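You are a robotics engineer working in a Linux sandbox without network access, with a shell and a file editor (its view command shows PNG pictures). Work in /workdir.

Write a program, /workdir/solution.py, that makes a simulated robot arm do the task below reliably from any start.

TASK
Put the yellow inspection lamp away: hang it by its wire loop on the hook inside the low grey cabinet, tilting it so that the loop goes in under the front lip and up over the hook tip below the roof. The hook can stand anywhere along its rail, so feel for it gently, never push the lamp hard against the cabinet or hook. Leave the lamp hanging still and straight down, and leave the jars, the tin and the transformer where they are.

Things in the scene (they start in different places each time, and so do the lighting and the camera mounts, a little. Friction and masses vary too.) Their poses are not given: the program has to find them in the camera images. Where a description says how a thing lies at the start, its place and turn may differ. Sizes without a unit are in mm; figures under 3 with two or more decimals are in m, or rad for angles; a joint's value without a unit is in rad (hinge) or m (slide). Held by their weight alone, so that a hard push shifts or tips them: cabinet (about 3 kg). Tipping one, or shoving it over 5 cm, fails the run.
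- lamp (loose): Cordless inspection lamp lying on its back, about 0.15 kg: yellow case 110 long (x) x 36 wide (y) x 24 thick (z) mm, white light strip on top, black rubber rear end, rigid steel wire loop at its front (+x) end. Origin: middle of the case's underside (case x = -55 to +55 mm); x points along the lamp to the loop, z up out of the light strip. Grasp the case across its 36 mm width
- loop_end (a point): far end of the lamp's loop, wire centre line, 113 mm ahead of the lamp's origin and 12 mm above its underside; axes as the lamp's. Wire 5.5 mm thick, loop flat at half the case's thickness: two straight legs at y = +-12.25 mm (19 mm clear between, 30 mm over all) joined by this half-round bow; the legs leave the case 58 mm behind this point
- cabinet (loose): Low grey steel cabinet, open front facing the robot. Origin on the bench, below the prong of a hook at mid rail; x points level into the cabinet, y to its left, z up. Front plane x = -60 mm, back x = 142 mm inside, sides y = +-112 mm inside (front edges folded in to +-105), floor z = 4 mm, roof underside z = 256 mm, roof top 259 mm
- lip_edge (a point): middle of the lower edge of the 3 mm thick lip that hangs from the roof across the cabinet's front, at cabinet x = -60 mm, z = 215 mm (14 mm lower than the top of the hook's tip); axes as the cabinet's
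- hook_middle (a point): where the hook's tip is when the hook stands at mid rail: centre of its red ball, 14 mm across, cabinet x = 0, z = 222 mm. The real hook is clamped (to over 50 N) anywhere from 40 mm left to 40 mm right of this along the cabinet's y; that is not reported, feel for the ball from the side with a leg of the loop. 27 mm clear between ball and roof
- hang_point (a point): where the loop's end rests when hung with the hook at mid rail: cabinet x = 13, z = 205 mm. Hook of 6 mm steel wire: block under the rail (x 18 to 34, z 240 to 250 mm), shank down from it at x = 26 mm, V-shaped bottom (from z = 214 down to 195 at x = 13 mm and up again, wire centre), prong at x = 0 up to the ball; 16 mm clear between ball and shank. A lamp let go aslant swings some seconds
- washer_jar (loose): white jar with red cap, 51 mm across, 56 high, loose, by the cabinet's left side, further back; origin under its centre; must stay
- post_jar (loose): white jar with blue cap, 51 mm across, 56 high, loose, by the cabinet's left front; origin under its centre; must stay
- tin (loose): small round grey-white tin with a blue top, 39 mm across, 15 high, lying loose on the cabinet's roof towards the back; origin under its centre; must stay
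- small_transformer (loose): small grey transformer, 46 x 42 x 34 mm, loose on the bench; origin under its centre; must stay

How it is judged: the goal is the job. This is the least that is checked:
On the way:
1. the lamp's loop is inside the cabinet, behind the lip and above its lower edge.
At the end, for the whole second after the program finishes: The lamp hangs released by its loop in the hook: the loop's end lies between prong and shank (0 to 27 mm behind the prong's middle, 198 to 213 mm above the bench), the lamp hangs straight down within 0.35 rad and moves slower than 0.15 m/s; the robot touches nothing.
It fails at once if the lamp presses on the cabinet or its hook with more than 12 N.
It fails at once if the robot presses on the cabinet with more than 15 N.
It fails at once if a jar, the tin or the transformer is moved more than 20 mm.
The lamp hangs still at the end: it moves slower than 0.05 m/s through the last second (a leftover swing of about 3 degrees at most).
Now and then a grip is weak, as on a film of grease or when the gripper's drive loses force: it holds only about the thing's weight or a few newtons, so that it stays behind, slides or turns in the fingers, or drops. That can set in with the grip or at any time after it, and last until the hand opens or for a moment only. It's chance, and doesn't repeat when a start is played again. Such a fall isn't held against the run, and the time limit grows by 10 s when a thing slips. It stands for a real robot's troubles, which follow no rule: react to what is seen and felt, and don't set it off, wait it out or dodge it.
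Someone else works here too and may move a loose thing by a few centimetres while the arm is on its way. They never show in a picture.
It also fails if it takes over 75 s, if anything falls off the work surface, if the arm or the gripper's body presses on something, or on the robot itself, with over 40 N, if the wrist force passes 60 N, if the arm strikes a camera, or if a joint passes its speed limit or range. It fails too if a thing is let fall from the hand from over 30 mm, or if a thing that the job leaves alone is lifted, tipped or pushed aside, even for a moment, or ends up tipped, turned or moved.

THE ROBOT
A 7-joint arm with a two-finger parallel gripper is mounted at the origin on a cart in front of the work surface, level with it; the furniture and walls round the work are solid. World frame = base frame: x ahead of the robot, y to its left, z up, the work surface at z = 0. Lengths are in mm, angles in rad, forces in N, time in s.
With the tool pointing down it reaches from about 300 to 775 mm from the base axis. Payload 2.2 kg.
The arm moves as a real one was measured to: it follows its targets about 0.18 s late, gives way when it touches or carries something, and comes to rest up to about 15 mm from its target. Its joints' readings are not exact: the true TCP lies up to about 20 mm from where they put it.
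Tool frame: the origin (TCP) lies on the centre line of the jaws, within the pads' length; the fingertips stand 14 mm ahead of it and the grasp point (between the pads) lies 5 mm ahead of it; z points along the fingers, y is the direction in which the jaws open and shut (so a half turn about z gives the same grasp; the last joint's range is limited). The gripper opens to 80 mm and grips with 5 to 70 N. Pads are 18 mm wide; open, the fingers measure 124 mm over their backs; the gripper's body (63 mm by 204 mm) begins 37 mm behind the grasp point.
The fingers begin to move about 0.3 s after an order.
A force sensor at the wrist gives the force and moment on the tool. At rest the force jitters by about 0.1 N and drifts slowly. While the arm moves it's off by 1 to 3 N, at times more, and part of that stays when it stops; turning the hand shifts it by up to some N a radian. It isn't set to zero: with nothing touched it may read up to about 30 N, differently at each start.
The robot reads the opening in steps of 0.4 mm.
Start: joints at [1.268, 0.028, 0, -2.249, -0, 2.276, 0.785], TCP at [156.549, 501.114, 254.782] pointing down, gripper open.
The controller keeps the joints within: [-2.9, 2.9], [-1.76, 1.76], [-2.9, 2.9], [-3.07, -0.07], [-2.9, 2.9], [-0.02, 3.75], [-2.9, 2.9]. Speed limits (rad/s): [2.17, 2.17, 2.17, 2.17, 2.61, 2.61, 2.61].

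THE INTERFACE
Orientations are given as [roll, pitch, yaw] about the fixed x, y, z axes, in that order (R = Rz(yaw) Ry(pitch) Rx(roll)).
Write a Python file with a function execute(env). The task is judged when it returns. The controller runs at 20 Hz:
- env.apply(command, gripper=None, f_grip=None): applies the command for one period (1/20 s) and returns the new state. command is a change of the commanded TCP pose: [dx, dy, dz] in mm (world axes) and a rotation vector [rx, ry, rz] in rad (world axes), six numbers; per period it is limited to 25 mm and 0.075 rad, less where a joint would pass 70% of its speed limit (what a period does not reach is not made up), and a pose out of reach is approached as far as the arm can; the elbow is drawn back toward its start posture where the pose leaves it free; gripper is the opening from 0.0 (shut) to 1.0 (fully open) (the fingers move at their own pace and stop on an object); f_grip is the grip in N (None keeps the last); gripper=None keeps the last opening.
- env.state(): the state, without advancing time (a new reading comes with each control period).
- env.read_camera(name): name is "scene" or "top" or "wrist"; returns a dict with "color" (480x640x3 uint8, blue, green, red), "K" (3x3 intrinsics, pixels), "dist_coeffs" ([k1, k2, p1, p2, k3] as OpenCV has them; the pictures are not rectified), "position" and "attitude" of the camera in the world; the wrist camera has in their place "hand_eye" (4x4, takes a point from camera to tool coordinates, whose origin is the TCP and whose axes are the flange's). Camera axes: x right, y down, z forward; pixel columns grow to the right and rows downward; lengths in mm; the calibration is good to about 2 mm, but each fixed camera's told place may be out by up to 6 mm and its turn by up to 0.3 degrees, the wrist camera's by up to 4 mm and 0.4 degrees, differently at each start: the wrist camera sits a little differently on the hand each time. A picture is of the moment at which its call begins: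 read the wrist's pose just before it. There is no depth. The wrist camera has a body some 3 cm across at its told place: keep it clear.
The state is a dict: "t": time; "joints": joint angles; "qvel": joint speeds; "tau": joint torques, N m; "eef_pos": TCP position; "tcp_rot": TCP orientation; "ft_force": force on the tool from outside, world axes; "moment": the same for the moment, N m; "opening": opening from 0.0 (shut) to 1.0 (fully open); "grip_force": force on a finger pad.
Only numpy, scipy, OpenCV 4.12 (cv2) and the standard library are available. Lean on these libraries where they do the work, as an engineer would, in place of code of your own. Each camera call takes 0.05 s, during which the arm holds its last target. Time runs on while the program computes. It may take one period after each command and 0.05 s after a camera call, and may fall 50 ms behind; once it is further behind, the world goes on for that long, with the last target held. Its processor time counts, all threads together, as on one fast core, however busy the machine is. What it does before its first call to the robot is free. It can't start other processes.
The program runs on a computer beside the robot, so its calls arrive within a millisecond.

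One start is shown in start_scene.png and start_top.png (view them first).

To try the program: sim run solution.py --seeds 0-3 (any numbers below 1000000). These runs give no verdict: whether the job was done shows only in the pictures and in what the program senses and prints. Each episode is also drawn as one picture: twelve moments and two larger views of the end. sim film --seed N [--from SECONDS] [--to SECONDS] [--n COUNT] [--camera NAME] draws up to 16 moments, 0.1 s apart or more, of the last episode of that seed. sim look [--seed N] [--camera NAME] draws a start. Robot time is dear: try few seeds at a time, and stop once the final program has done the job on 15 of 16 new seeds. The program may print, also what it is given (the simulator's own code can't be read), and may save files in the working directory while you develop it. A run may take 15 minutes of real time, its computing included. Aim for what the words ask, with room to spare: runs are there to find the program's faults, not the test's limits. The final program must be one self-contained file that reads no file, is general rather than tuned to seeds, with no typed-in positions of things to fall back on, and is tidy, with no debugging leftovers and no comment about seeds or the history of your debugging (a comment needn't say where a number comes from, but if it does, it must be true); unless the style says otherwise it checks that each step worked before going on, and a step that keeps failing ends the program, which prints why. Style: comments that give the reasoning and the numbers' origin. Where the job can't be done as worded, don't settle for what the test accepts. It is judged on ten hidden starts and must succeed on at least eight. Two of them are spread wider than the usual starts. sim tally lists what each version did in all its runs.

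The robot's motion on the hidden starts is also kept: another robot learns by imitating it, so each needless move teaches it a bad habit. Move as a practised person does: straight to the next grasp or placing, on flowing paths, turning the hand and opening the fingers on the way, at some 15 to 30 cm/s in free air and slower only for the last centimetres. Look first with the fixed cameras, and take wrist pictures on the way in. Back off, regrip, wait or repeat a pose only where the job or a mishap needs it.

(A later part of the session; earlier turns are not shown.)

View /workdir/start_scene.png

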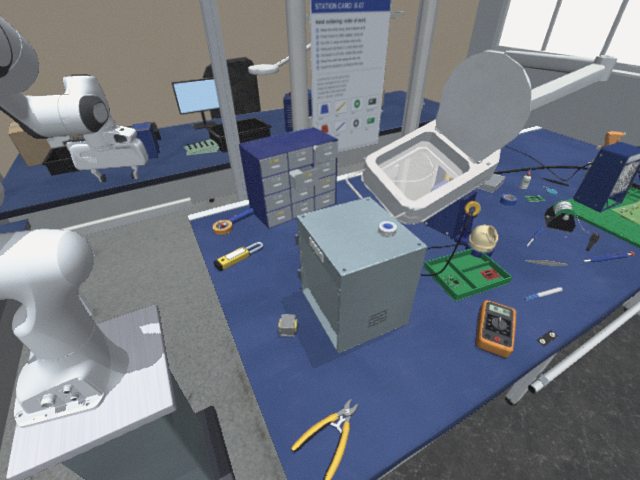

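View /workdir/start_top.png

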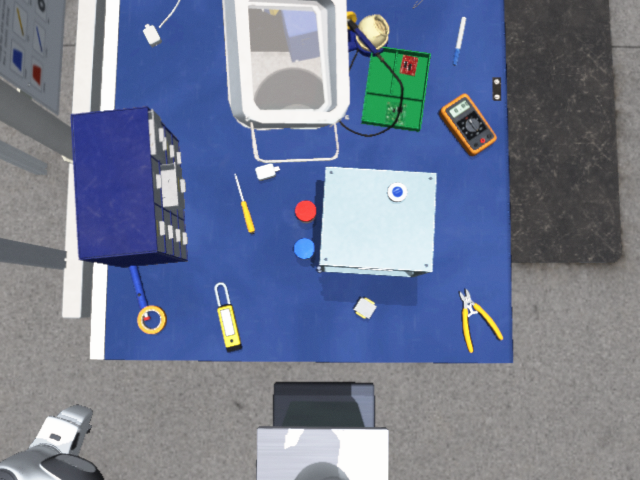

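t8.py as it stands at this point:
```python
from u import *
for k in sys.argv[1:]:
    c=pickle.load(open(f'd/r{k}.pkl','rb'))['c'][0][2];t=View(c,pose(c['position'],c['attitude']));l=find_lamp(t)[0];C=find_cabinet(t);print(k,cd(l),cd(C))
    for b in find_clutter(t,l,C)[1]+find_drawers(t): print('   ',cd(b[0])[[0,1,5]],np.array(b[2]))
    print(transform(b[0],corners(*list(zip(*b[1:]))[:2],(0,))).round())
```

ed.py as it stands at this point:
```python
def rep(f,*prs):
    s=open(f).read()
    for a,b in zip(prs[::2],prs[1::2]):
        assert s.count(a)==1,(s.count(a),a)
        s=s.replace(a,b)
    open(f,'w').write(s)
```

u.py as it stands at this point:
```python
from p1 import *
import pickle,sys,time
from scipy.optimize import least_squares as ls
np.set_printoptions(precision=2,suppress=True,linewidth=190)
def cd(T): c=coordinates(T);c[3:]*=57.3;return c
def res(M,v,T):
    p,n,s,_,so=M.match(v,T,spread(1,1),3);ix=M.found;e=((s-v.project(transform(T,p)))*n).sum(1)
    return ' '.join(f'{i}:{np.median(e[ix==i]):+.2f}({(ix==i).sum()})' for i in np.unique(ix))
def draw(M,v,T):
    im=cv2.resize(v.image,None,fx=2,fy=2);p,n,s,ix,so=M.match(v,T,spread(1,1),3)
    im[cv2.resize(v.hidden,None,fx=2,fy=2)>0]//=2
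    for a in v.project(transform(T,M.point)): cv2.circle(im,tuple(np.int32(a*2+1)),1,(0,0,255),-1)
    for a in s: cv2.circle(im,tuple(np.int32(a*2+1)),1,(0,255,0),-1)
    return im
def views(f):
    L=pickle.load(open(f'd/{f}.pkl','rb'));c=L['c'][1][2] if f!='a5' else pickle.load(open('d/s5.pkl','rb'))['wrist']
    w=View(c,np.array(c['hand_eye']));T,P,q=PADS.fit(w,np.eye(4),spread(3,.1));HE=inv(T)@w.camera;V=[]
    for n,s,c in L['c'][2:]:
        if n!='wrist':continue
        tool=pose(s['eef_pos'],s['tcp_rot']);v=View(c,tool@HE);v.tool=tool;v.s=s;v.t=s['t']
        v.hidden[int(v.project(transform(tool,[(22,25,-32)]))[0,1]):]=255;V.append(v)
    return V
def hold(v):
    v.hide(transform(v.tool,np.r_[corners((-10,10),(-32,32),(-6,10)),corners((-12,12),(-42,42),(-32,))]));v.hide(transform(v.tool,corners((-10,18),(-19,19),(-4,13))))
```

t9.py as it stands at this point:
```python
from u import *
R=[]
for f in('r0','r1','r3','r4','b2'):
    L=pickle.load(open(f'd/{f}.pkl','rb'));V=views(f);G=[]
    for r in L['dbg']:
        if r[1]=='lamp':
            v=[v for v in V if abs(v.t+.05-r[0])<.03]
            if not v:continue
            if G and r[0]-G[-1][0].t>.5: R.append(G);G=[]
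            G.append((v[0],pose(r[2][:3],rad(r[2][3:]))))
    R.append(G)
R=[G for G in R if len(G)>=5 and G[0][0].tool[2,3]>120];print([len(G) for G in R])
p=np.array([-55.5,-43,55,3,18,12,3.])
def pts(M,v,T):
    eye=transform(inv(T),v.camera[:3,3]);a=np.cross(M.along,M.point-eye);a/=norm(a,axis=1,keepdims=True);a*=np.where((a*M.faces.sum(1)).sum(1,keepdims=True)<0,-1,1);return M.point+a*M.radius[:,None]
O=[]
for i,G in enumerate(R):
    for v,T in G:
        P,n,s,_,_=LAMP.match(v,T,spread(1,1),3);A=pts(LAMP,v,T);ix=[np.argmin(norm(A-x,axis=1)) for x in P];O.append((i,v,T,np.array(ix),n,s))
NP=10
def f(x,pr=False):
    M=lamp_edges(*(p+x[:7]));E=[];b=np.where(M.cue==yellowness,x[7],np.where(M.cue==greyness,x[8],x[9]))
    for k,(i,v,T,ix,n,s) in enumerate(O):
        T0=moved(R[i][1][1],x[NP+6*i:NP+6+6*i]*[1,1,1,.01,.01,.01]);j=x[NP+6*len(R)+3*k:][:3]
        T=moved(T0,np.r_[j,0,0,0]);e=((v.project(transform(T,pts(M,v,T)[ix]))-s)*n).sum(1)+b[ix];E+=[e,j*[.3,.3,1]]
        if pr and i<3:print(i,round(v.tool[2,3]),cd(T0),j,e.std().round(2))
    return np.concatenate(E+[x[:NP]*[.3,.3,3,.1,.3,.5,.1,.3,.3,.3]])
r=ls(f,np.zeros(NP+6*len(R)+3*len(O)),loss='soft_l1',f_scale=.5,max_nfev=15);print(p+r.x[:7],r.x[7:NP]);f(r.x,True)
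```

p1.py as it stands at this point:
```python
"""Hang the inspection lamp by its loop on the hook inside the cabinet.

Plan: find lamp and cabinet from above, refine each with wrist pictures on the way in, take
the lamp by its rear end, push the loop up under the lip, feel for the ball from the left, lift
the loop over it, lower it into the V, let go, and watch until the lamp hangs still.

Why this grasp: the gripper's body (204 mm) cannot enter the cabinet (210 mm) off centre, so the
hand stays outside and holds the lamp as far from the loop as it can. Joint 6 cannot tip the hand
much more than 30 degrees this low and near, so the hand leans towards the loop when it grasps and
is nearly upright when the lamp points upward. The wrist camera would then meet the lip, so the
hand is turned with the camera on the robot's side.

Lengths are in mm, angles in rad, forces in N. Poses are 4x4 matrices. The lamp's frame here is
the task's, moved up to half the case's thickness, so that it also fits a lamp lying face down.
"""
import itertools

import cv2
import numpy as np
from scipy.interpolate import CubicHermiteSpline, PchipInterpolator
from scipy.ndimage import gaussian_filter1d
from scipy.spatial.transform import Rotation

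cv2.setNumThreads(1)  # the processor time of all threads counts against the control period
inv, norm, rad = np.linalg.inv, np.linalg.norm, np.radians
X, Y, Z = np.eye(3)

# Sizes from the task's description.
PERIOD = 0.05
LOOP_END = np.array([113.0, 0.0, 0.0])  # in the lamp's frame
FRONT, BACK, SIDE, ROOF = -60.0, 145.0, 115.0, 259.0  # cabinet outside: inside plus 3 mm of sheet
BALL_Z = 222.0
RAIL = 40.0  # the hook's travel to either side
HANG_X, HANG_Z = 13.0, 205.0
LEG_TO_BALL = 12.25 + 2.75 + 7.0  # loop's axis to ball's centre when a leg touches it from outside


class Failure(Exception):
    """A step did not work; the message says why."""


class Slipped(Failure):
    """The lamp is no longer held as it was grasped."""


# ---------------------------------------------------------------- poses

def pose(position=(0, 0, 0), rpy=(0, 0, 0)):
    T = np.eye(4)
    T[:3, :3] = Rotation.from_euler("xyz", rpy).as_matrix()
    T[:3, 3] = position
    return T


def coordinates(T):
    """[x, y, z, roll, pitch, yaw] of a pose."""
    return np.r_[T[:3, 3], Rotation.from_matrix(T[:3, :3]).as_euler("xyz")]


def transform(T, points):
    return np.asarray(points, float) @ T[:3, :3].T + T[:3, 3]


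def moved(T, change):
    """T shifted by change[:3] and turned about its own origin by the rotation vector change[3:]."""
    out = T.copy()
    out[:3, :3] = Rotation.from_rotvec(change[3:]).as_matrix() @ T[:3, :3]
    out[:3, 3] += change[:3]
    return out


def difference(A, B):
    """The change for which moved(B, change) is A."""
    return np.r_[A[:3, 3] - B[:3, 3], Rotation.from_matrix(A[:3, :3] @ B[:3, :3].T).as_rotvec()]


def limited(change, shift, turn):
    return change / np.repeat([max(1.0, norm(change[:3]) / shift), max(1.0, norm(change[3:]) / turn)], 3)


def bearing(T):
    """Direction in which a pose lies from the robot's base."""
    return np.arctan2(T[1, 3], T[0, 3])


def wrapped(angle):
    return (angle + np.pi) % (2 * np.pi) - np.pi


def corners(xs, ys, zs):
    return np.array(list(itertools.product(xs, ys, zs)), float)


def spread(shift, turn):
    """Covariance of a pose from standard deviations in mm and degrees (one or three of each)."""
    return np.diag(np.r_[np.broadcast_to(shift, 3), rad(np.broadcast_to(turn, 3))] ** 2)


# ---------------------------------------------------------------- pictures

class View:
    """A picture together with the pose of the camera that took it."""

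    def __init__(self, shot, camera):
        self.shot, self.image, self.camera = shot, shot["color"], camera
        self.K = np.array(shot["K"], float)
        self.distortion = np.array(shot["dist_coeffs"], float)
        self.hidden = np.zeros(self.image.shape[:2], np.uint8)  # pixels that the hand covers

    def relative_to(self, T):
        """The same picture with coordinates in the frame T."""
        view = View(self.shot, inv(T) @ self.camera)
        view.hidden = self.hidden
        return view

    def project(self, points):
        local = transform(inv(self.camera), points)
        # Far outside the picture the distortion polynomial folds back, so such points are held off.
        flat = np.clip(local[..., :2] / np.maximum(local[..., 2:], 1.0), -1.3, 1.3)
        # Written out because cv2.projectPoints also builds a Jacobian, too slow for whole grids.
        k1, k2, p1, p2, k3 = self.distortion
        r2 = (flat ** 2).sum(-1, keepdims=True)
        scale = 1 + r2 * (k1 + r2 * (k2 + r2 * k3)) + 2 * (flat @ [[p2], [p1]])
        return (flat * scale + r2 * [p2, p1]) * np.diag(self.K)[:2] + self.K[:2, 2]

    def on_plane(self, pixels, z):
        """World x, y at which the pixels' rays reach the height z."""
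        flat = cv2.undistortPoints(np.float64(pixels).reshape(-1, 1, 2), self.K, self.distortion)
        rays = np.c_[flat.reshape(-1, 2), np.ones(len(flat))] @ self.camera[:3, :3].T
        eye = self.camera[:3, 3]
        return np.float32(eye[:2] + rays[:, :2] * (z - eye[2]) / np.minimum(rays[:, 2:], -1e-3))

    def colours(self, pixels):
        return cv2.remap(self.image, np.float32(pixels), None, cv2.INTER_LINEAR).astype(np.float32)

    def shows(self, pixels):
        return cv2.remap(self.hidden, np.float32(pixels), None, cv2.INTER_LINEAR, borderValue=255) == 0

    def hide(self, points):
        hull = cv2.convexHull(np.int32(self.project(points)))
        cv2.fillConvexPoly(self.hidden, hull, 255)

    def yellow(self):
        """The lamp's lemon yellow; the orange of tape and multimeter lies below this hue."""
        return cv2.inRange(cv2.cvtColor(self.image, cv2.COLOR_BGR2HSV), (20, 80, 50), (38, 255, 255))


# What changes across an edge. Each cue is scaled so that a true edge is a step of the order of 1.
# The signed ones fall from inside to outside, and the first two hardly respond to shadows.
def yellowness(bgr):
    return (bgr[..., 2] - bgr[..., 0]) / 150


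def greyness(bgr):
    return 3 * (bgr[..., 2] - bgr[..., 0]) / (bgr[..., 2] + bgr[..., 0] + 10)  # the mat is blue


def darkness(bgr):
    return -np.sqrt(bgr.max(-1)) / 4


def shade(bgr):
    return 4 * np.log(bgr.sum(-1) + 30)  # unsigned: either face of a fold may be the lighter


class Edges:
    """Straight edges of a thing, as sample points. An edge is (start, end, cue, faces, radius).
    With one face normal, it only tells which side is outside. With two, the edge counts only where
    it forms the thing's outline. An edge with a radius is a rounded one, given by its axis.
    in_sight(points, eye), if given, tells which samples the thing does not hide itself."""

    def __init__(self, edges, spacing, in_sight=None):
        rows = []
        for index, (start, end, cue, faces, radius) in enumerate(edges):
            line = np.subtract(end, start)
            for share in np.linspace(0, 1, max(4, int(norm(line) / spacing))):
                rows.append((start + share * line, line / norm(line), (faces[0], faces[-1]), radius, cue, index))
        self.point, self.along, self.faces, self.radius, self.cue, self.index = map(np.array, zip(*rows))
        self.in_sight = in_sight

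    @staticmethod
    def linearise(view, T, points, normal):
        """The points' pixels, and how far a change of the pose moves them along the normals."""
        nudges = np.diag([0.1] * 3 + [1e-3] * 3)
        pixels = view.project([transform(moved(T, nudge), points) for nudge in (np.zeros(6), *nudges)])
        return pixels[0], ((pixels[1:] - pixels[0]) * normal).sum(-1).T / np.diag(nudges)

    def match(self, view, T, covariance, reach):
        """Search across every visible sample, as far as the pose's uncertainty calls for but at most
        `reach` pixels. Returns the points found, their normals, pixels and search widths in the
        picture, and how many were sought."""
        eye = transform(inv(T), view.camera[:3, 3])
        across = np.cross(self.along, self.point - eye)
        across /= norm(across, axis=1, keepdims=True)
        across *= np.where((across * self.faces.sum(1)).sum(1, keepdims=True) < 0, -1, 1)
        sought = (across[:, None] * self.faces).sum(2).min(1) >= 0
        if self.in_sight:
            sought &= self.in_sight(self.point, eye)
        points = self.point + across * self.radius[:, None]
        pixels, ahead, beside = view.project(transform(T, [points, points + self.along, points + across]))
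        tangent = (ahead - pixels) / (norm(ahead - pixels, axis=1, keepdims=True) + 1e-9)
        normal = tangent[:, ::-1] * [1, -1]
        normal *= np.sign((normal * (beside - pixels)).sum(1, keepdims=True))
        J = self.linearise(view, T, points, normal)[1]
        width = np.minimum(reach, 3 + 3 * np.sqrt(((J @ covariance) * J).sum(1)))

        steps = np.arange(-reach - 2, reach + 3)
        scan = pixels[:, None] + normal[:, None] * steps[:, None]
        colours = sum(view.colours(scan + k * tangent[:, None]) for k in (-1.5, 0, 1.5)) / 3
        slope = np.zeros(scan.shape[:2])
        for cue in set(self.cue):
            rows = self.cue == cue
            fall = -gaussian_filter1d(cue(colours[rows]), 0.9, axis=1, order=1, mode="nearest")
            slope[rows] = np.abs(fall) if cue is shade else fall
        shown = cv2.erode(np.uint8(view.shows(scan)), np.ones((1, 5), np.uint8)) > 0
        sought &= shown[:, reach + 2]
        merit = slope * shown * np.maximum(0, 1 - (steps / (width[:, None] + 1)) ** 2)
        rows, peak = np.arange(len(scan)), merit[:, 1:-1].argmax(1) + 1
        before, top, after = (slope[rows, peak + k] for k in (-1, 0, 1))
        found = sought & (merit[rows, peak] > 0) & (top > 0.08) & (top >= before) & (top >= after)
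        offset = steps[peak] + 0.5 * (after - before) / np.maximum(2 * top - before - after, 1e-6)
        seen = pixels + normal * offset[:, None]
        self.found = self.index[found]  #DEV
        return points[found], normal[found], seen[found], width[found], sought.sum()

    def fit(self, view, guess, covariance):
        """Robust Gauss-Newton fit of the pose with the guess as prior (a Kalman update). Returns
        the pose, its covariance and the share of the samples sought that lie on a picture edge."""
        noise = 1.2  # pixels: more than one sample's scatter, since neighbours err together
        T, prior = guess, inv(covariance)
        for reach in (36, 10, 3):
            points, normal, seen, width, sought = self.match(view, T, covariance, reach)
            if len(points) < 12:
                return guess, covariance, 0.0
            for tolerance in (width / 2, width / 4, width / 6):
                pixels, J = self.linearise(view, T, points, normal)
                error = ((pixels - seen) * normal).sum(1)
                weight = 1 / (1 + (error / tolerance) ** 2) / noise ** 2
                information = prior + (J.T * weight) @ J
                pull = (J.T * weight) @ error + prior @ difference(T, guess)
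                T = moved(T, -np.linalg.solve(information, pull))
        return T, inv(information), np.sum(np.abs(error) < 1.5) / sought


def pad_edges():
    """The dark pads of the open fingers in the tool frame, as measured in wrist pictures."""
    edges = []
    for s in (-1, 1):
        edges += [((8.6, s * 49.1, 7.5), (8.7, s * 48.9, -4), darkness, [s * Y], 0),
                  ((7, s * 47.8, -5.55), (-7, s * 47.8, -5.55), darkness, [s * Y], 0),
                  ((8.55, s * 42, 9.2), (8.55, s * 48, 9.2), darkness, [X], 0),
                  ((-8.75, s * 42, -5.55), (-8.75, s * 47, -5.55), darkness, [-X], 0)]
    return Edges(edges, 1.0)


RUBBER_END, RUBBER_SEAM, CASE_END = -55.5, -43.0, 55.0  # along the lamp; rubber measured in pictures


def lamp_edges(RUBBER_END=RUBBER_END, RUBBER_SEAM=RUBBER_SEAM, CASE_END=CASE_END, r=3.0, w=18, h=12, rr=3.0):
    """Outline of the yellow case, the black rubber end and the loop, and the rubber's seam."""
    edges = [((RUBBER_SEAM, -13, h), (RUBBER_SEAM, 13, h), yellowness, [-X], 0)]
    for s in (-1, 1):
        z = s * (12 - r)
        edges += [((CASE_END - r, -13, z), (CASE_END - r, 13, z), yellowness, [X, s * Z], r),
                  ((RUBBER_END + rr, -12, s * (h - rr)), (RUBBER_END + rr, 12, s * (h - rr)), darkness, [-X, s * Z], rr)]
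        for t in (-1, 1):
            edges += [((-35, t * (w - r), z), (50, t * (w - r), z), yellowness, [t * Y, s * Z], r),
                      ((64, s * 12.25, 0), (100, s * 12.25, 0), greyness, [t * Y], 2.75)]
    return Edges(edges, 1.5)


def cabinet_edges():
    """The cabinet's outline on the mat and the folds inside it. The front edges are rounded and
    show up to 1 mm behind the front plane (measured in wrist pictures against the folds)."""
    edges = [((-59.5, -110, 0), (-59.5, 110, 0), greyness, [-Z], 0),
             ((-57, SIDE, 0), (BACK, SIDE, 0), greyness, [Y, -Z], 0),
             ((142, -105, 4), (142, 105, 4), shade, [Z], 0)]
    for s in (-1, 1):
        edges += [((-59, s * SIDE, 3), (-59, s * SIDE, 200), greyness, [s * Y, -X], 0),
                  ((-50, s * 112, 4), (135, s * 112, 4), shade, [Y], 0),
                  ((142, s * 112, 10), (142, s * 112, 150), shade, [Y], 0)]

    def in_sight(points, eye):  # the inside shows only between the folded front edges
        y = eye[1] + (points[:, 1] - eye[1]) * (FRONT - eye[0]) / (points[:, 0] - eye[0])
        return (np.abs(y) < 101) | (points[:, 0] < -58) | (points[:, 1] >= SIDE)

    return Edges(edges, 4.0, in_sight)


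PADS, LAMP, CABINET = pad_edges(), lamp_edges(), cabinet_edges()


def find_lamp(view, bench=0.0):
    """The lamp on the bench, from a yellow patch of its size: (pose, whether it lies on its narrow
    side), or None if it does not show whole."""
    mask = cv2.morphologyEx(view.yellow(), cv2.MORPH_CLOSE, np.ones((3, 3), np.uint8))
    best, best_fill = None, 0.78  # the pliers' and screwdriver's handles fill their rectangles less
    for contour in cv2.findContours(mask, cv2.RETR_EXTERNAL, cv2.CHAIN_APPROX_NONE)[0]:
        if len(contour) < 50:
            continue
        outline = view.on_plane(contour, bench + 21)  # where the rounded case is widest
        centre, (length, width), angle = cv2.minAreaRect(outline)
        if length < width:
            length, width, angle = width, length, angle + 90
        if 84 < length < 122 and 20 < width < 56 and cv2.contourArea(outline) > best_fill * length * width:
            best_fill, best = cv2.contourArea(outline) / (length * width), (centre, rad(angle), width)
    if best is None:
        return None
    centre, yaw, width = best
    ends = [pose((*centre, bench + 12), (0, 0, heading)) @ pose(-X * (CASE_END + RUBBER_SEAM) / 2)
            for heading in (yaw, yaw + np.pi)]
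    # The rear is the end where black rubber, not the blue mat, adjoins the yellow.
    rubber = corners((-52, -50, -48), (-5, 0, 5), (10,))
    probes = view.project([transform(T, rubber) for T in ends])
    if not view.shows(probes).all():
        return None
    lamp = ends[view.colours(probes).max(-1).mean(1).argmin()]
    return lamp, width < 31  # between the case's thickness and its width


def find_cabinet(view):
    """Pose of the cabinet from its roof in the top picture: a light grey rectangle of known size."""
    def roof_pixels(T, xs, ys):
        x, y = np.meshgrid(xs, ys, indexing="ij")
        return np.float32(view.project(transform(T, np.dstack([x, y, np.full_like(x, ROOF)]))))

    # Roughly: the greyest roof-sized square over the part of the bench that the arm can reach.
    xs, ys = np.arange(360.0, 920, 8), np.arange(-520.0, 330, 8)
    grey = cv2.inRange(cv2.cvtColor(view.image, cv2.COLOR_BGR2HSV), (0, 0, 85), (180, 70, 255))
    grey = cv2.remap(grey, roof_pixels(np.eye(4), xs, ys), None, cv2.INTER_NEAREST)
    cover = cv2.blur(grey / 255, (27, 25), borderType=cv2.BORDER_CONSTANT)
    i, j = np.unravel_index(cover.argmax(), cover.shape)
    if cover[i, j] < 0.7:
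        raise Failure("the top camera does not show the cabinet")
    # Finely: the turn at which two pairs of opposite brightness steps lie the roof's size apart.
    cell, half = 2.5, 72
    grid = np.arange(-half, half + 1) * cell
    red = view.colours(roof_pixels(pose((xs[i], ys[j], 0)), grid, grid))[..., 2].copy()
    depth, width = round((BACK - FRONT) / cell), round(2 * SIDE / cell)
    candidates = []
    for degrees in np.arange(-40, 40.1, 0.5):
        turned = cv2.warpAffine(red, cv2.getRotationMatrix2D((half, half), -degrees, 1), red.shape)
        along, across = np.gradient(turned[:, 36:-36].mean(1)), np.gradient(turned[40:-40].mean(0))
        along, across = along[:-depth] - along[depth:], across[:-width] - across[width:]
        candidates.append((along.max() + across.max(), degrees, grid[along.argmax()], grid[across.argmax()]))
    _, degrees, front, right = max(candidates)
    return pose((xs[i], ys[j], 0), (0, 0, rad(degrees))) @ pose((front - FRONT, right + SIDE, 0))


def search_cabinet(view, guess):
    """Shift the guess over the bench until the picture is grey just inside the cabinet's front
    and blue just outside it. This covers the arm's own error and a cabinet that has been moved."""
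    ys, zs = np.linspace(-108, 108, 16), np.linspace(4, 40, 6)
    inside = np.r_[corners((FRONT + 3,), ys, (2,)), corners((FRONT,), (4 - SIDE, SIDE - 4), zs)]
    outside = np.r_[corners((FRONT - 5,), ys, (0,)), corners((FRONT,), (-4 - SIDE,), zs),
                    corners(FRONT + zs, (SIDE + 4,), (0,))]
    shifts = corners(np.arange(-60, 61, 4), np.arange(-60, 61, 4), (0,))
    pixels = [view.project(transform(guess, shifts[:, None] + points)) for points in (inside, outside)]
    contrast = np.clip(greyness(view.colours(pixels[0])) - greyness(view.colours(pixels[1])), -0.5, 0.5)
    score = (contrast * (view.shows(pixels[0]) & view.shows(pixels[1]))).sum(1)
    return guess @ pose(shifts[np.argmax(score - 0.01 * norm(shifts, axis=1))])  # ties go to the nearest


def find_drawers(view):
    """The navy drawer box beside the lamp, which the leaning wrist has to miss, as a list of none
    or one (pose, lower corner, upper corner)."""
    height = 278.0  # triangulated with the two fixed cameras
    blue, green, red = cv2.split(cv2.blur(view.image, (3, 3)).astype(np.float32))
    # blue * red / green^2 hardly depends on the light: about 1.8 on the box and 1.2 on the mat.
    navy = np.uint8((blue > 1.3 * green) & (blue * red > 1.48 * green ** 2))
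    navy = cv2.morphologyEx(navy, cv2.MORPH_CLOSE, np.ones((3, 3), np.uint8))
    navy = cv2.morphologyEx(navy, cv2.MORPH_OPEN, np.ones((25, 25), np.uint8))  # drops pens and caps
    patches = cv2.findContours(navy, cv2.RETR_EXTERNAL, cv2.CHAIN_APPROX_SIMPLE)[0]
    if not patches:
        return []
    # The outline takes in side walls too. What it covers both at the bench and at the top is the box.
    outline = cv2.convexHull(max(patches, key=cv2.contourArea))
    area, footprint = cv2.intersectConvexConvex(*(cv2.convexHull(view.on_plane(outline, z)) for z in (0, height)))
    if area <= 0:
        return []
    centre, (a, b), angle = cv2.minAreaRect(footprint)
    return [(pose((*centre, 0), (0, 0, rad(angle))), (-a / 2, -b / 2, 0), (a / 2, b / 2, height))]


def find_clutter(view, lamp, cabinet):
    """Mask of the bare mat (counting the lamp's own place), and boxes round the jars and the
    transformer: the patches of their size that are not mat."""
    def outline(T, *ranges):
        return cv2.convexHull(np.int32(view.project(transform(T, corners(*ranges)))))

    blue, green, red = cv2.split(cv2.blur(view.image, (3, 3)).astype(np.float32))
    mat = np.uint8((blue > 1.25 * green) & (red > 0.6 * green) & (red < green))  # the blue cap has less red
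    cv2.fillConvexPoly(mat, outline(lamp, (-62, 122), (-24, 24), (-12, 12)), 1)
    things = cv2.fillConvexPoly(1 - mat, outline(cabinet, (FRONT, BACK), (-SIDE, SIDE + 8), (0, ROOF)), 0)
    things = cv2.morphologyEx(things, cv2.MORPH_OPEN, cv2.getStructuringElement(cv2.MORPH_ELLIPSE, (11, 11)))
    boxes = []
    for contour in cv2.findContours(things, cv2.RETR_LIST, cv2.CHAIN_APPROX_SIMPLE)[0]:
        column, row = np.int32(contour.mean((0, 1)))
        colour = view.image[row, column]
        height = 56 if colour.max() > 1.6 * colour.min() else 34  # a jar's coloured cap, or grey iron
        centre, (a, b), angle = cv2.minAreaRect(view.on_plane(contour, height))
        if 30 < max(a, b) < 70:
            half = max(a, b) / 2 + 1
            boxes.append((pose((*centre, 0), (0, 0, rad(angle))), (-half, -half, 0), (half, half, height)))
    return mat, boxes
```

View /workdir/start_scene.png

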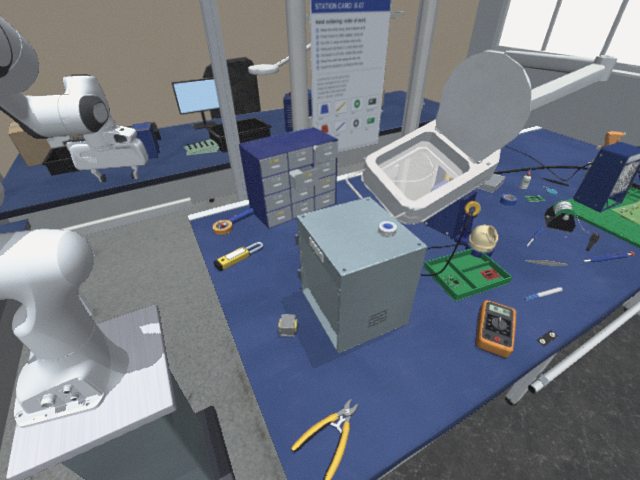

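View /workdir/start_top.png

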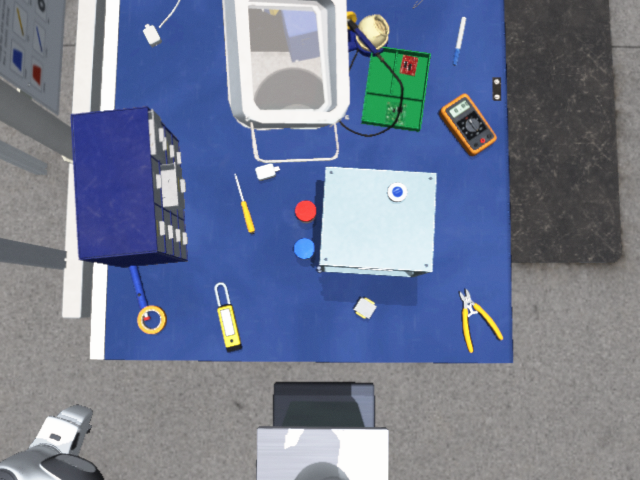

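```bash
cd /workdir; sed -e 's/x\[:NP\]\*\[.3,.3,3,.1,.3,.5,.1,.3,.3,.3\]/x[:NP]*[.3,.3,3,.1,.3,.5,.1,.3,100,100]/' t9.py > t10.py; echo 'print(r.cost)' >> t10.py; time python3 t10.py
```

```bash
cd /workdir; ls d; python3 t8.py 0 1 3 4 5; cat show.py; python3 show.py 4 wrist 2 6
```

View /workdir/a.png

```text
[7, 5, 7, 7, 7, 6]
[-56.13 -43.29  54.77   5.02  17.87  11.98   3.67] [ 0.43  0.27 -0.02]
0 186 [516.3  251.3   21.83  -0.34  -1.25  14.14] [1.09 1.08 0.63] 0.12
0 172 [516.3  251.3   21.83  -0.34  -1.25  14.14] [0.73 0.38 0.37] 0.14
0 162 [516.3  251.3   21.83  -0.34  -1.25  14.14] [ 0.54 -0.13  0.05] 0.17
0 144 [516.3  251.3   21.83  -0.34  -1.25  14.14] [ 0.22 -0.24 -0.19] 0.14
0 107 [516.3  251.3   21.83  -0.34  -1.25  14.14] [-0.38 -0.34 -0.14] 0.11
0 66 [516.3  251.3   21.83  -0.34  -1.25  14.14] [-0.99 -0.43 -0.36] 0.11
0 47 [516.3  251.3   21.83  -0.34  -1.25  14.14] [-1.38 -0.6  -0.54] 0.13
1 172 [517.32 256.58  21.6   -0.33  -1.22  12.65] [1.31 0.15 0.49] 0.16
1 141 [517.32 256.58  21.6   -0.33  -1.22  12.65] [0.49 0.27 0.25] 0.1
1 111 [517.32 256.58  21.6   -0.33  -1.22  12.65] [-0.15  0.14 -0.  ] 0.09
1 76 [517.32 256.58  21.6   -0.33  -1.22  12.65] [-0.61 -0.22 -0.27] 0.11
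1 50 [517.32 256.58  21.6   -0.33  -1.22  12.65] [-1.04 -0.36 -0.46] 0.11
2 186 [505.93 267.05  21.98   0.05  -1.45  -2.67] [1.03 1.91 0.46] 0.26
2 170 [505.93 267.05  21.98   0.05  -1.45  -2.67] [0.69 0.87 0.45] 0.12
2 160 [505.93 267.05  21.98   0.05  -1.45  -2.67] [ 0.54  0.   -0.02] 0.16
2 137 [505.93 267.05  21.98   0.05  -1.45  -2.67] [ 0.27 -0.53 -0.17] 0.18
2 96 [505.93 267.05  21.98   0.05  -1.45  -2.67] [-0.44 -0.89 -0.22] 0.08
2 60 [505.93 267.05  21.98   0.05  -1.45  -2.67] [-0.89 -1.03 -0.52] 0.12
2 46 [505.93 267.05  21.98   0.05  -1.45  -2.67] [-1.21 -1.27 -0.46] 0.14
81.76942140692591

real	0m18.507s
user	0m26.341s
sys	0m0.219s
```

```text
a2.pkl
a5.pkl
b2.pkl
b5.pkl
dyn.npy
geo.pkl
r0.pkl
r1.pkl
r2.pkl
r3.pkl
r4.pkl
r5.pkl
s0.pkl
s1.pkl
s2.pkl
s3.pkl
s4.pkl
s5.pkl
0 [506.43 253.01  12.     0.     0.    13.13] [ 601.08 -288.02    0.      0.      0.    -14.  ]
    [393.55 -93.18  45.14] [26.52 26.52 34.  ]
    [422.47 433.02  46.08] [16.05 16.05 56.  ]
    [ 442.95 -355.74   70.72] [23.6 23.6 34. ]
    [ 627.82 -132.29   89.76] [20.22 20.22 56.  ]
    [ 732.12 -149.81   89.69] [29.12 29.12 56.  ]
    [782.27 139.09  18.81] [31.27 31.27 34.  ]
    [1058.4   769.14    3.13] [28.65 28.65 56.  ]
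    [1134.1   439.84   27.27] [30.63 30.63 34.  ]
    [702.02 468.18   5.71] [151.91  45.3  278.  ]
[[555. 408.   0.]
 [546. 498.   0.]
 [858. 438.   0.]
 [849. 528.   0.]]
1 [487.29 275.28  12.     0.     0.    -3.46] [652.91 -88.25   0.     0.     0.     4.5 ]
    [416.24 437.21  70.86] [18.57 18.57 56.  ]
    [ 407.2  -119.81   62.02] [26.82 26.82 34.  ]
    [ 435.76 -347.29   70.47] [24.76 24.76 34.  ]
    [612.21  78.41  89.11] [21.33 21.33 56.  ]
    [698.77  83.01  89.04] [31.13 31.13 56.  ]
    [773.97 146.65  17.52] [32.21 32.21 34.  ]
    [1123.98  447.29   28.41] [31.73 31.73 34.  ]
    [692.47 475.89   5.91] [151.3   42.63 278.  ]
[[546. 418.   0.]
 [538. 503.   0.]
 [847. 449.   0.]
 [839. 534.   0.]]
3 [429.7  265.15  12.     0.     0.     8.4 ] [ 653.87 -166.65    0.      0.      0.     -2.5 ]
    [419.91 425.     0.06] [16.67 16.67 56.  ]
    [ 438.5  -143.66   44.06] [26.02 26.02 34.  ]
    [ 444.27 -363.35   79.09] [23.24 23.24 34.  ]
    [636.53   0.06  44.37] [23.37 23.37 56.  ]
    [723.36 -10.8   89.27] [29.28 29.28 56.  ]
    [778.33 134.17  17.84] [30.82 30.82 34.  ]
    [1047.43  764.88    1.92] [28.76 28.76 56.  ]
    [1126.49  435.38   26.27] [28.91 28.91 34.  ]
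    [694.89 463.38   6.42] [152.6   44.77 278.  ]
[[548. 402.   0.]
 [538. 491.   0.]
 [852. 436.   0.]
 [842. 525.   0.]]
4 [433.36 245.51  12.     0.     0.    42.01] [ 603.89 -300.38    0.      0.      0.    -13.  ]
    [413.47 -42.33  42.93] [26.33 26.33 34.  ]
    [ 434.65 -351.68   69.66] [23.46 23.46 34.  ]
    [ 617.79 -133.46   87.78] [22.5 22.5 56. ]
    [ 719.52 -156.8    87.71] [30.14 30.14 56.  ]
    [771.9  141.01  16.81] [29.9 29.9 34. ]
    [1121.81  437.57   28.45] [29.35 29.35 34.  ]
    [691.73 468.16   5.57] [151.84  44.35 278.  ]
[[545. 409.   0.]
 [536. 498.   0.]
 [847. 439.   0.]
 [839. 527.   0.]]
5 [523.12 123.96  12.     0.     0.   -21.92] [ 597.01 -293.3     0.      0.      0.     -8.5 ]
    [418.49 435.99  44.23] [16.53 16.53 34.  ]
    [ 422.4  -126.09   70.06] [26.12 26.12 34.  ]
    [ 441.23 -355.07   80.71] [24.41 24.41 34.  ]
    [ 601.57 -119.48   17.32] [23.42 23.42 56.  ]
    [ 717.96 -144.03   43.88] [30.88 30.88 56.  ]
    [774.12 142.45  32.44] [26.63 26.63 34.  ]
    [1054.69  764.59    2.2 ] [27.9 27.9 56. ]
    [1126.97  437.68   26.11] [30.03 30.03 34.  ]
    [696.51 466.26   5.45] [151.39  45.82 278.  ]
[[550. 406.   0.]
 [541. 497.   0.]
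 [852. 435.   0.]
 [843. 526.   0.]]
import pickle,cv2,sys,numpy as np
L=pickle.load(open(f'd/r{sys.argv[1]}.pkl','rb'));nm=sys.argv[2]
t0,t1=(float(sys.argv[3]),float(sys.argv[4])) if len(sys.argv)>3 else (0,99)
I=[cv2.putText(c['color'].copy(),f"{i} {s['t']:.2f}",(5,20),0,.7,(0,0,255),2) for i,(n,s,c) in enumerate(L['c']) if n in nm and t0<=s['t']<=t1]
if len(I)>12: I=[I[i] for i in np.linspace(0,len(I)-1,12).astype(int)]
while len(I)%3:I.append(I[0]*0)
cv2.imwrite('a.png',np.vstack([np.hstack(I[i:i+3]) for i in range(0,len(I),3)]))
```

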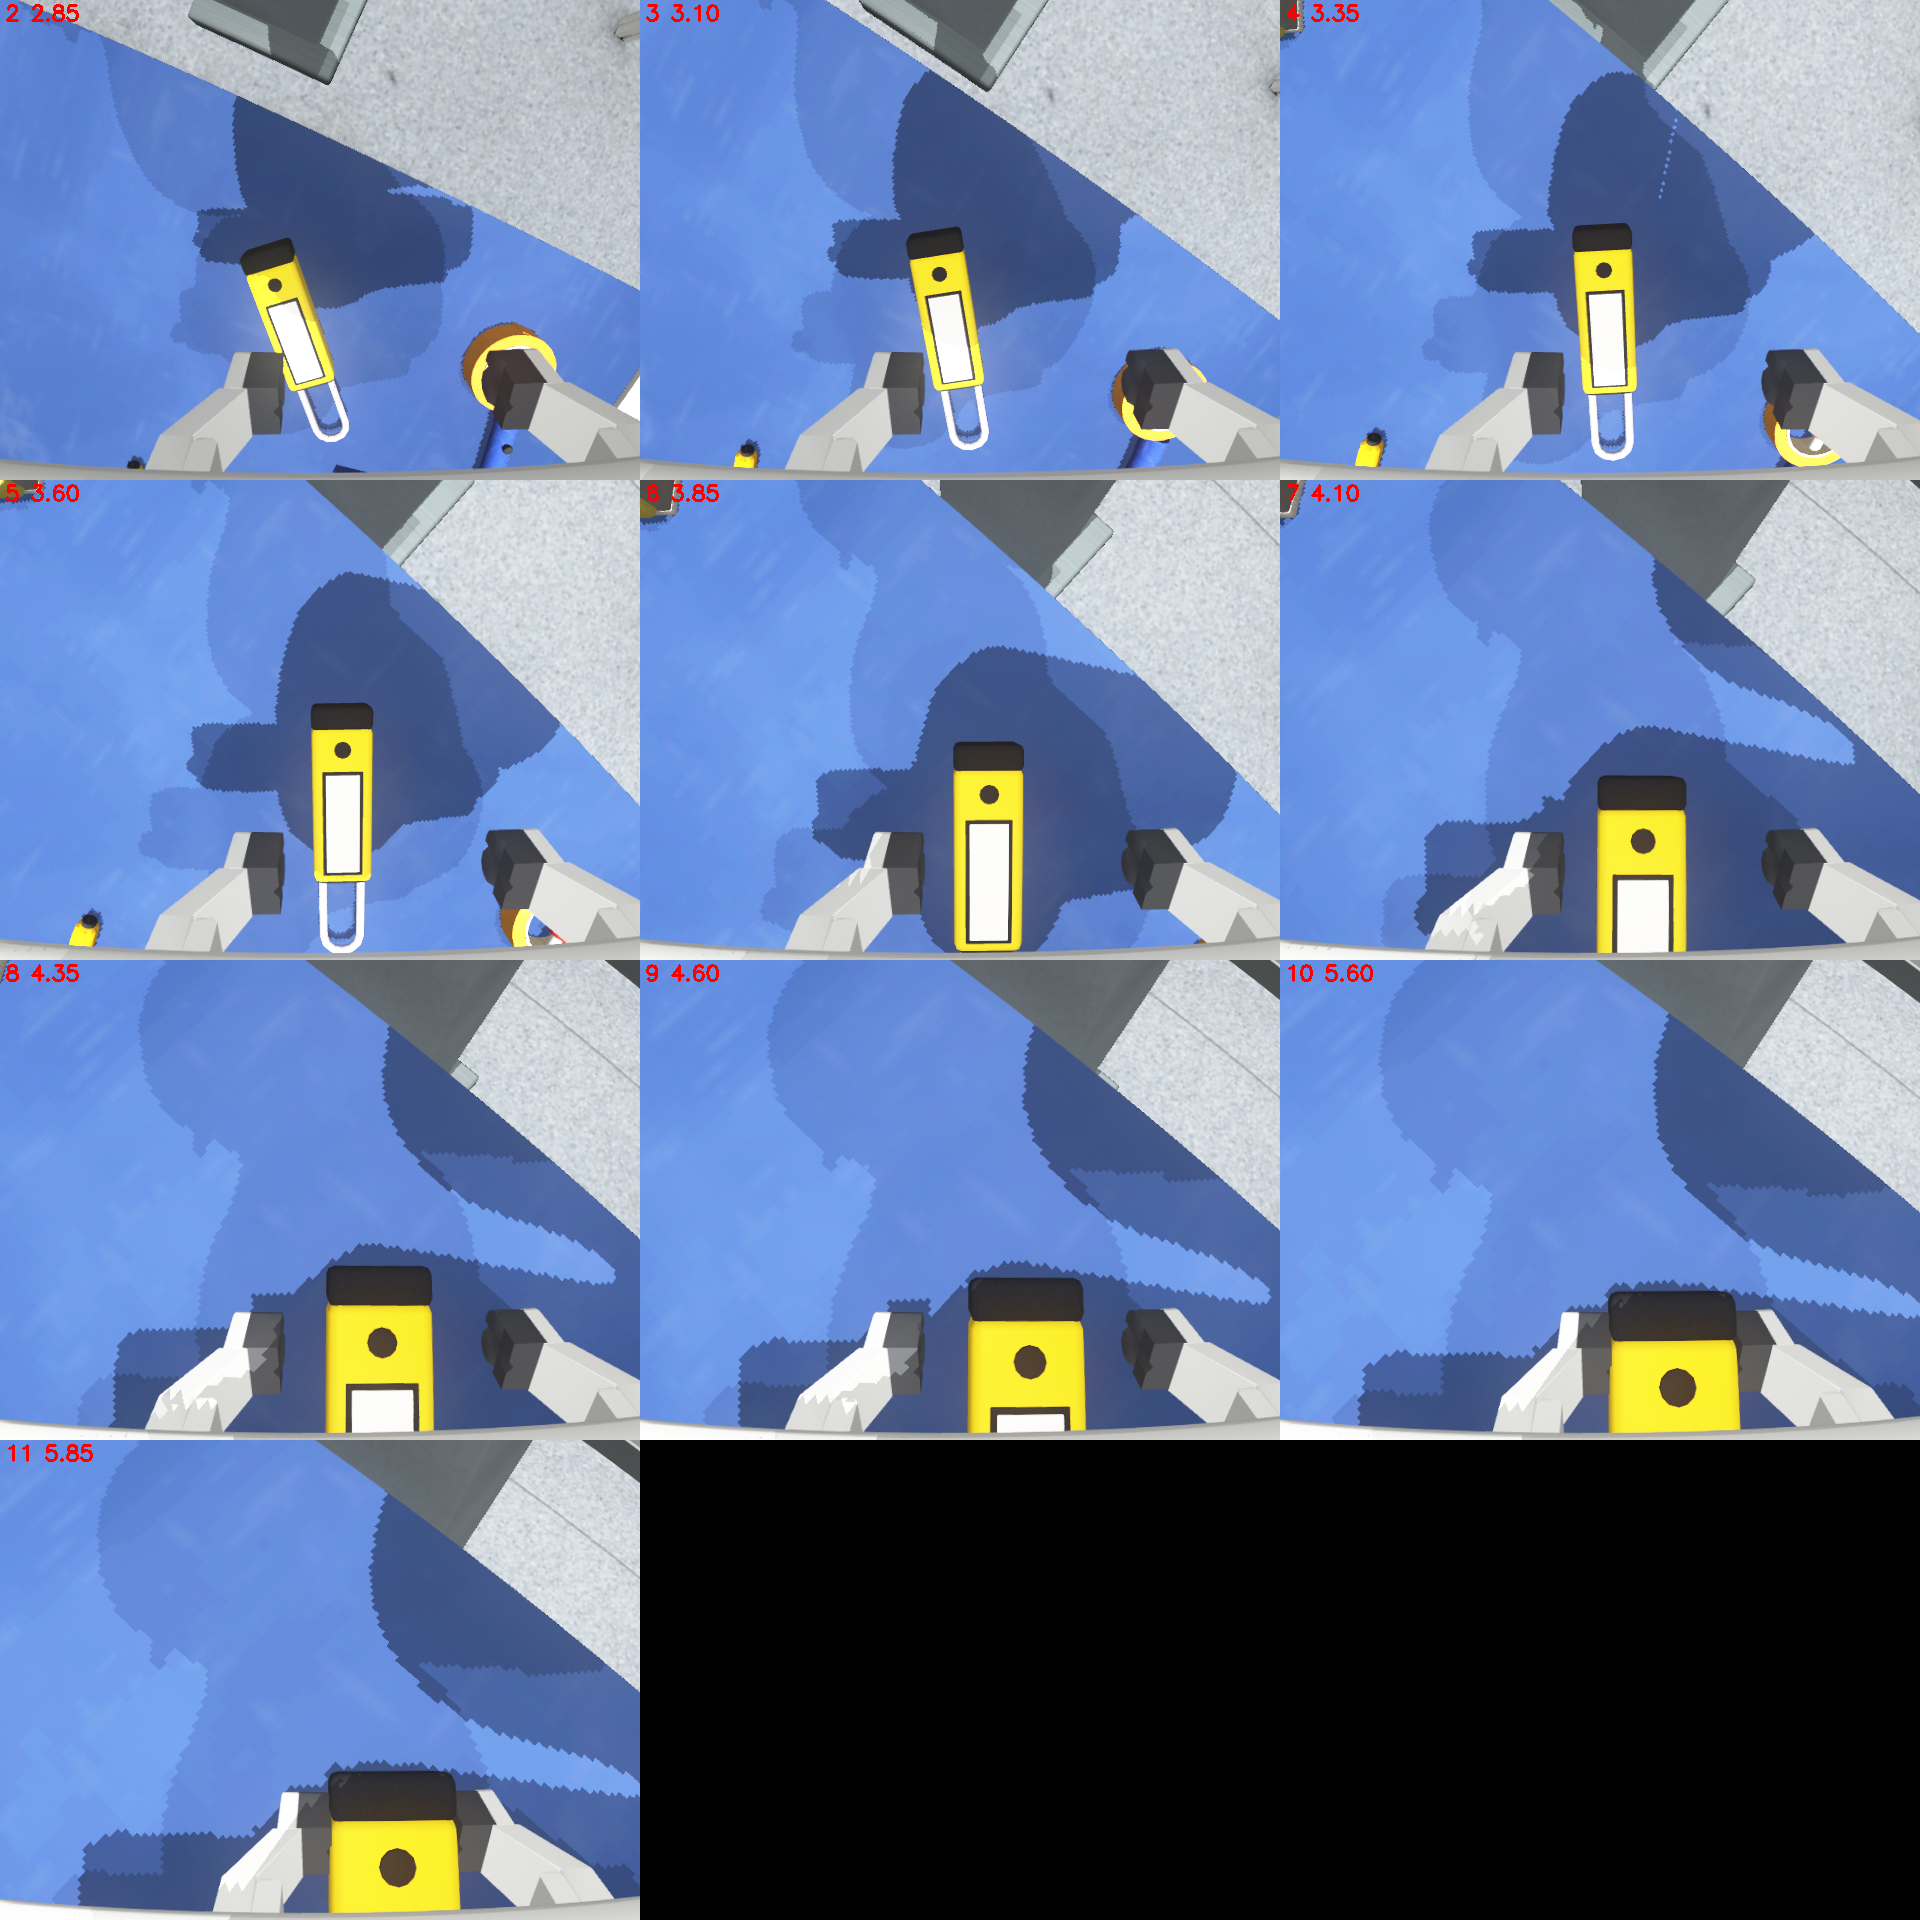

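```bash
cd /workdir; cp p1.py p1_old.py; python3 - <<'E'
from ed import rep
s=open('p1.py').read()
a=s.index('RUBBER_END, RUBBER_SEAM, CASE_END = ');b=s.index('def cabinet_edges')
s=s[:a]+'''RUBBER_END, RUBBER_SEAM, CASE_END = -56.1, -43.4, 55.0  # along the lamp; rubber measured in pictures


def lamp_edges():
    """Outline of the yellow case, the black rubber end and the loop, and the rubber's seam."""
    case, rubber = 5.0, 3.7  # radii of the rounded edges, fitted to wrist pictures
    edges = [((RUBBER_SEAM, -13, 12), (RUBBER_SEAM, 13, 12), yellowness, [-X], 0)]
    for s in (-1, 1):
        x, z = RUBBER_END + rubber, s * (12 - rubber)
        edges.append(((x, -12, z), (x, 12, z), darkness, [-X, s * Z], rubber))
        x, y, z = CASE_END - case, 18 - case, s * (12 - case)
        edges.append(((x, -y, z), (x, y, z), yellowness, [X, s * Z], case))
        for t in (-1, 1):
            edges += [((-35, t * y, z), (x, t * y, z), yellowness, [t * Y, s * Z], case),
                      ((64, s * 12.25, 0), (100, s * 12.25, 0), greyness, [t * Y], 2.75)]
    return Edges(edges, 1.5)


'''+s[b:]
open('p1.py','w').write(s)
E
cat > t11.py <<'E'
from u import *
for f in('r0','r3','r4','b2'):
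    L=pickle.load(open(f'd/{f}.pkl','rb'));V=views(f);T=None;print(f)
    R=[r for r in L['dbg'] if r[1]=='lamp'];t1=[r[0] for r in L['dbg'] if r[1]=='grasp'][0]
    for v in V:
        if v.t>t1:break
        if T is None:
            x=find_lamp(v)
            if not x:continue
            T=x[0];P=spread((12,12,8),(1,1,2));q=v.s['joints']
        tr=norm(np.subtract(q,v.s['joints']));q=v.s['joints']
        T,P,s=LAMP.fit(v,T,P+spread(.5+5*tr,.05+.3*tr));print('  ',round(v.t,2),round(v.tool[2,3]),cd(T),round(s,2))
    print('   cab',[r[2] for r in L['dbg'] if r[1]=='cab'][:3])
E
python3 t11.py
```

```text
r0
   2.5 186 [516.54 252.46  23.95   0.25  -1.11  14.03] 0.99
   2.75 172 [516.39 251.63  23.59   0.17  -1.03  14.06] 0.97
   3.0 162 [516.47 251.08  22.93   0.11  -1.01  14.09] 0.98
   3.25 144 [516.26 250.91  22.46  -0.42  -0.93  14.17] 0.99
   3.5 107 [515.72 250.85  22.22  -0.48  -1.02  14.21] 1.0
   3.75 66 [515.25 250.86  21.46  -0.51  -1.08  14.23] 1.0
   4.0 47 [514.88 250.75  21.    -0.54  -1.12  14.24] 1.0
   5.2 26 [514.47 251.92  20.21  -0.51  -1.15  14.18] 0.83
   cab []
r3
   2.4 184 [431.36 294.73  22.44  -0.02  -0.91   8.79] 0.98
   2.65 170 [431.39 294.02  21.7   -0.32  -0.93   8.85] 0.95
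   2.9 159 [431.69 293.61  21.16  -0.5   -0.9    8.86] 0.94
   3.15 135 [431.58 293.22  20.84  -0.7   -0.89   8.89] 0.98
   3.4 96 [431.23 292.75  20.22  -0.74  -0.97   8.9 ] 1.0
   3.65 59 [430.82 292.45  19.64  -0.76  -1.01   8.9 ] 1.0
   3.9 43 [430.56 292.16  19.66  -0.8   -1.07   8.91] 1.0
   5.05 27 [430.73 293.24  18.85  -0.77  -1.08   8.84] 0.93
   cab [array([ 670.13, -164.5 ,   12.33,   -0.16,    0.14,   -2.14]), array([ 666.86, -164.9 ,   14.65,   -0.7 ,   -0.12,   -2.61]), array([ 666.63, -166.12,   14.7 ,   -0.79,   -0.68,   -2.63])]
r4
   3.1 171 [451.3  246.43  21.4   -0.51  -0.95  42.94] 1.0
   3.35 159 [450.94 246.14  21.08  -0.54  -0.92  42.94] 1.0
   3.6 148 [450.74 245.65  21.03  -0.96  -0.79  42.98] 1.0
   3.85 116 [450.37 245.67  20.69  -0.93  -0.82  43.01] 1.0
   4.1 73 [449.91 245.64  19.84  -0.94  -0.83  43.02] 1.0
   4.35 48 [449.57 245.41  19.69  -0.9   -0.76  43.03] 1.0
   4.6 37 [449.36 245.33  19.6   -0.91  -0.75  43.05] 1.0
   5.6 24 [449.07 245.43  18.9   -0.91  -0.7   43.07] 0.95
   cab [array([ 623.78, -305.08,   16.8 ,   -0.22,    0.19,  -12.3 ]), array([ 626.46, -308.6 ,   14.2 ,   -0.48,    0.11,  -12.41]), array([ 624.57, -307.94,   15.68,   -0.72,   -0.41,  -12.51])]
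b2
   2.05 186 [514.76 127.71  22.49   0.53  -0.89 -13.63] 0.89
   2.3 167 [514.62 125.48  21.48   0.69  -1.13 -13.57] 0.92
   2.55 145 [513.81 124.62  20.48   0.36  -1.17 -13.59] 1.0
   2.8 111 [513.4  123.76  20.36   0.19  -1.35 -13.66] 0.98
   3.05 64 [513.15 123.36  19.41   0.2   -1.34 -13.64] 1.0
   3.3 42 [512.84 123.42  19.76   0.16  -1.42 -13.67] 1.0
   4.4 23 [514.09 125.76  19.21   0.23  -1.38 -13.74] 0.81
   cab [array([ 657.44, -177.45,   12.64,   -0.05,   -0.15,  -12.13]), array([ 658.39, -179.8 ,   11.97,    0.2 ,   -0.63,  -11.8 ]), array([ 658.56, -181.31,   10.41,    0.21,   -0.68,  -11.72])]
```

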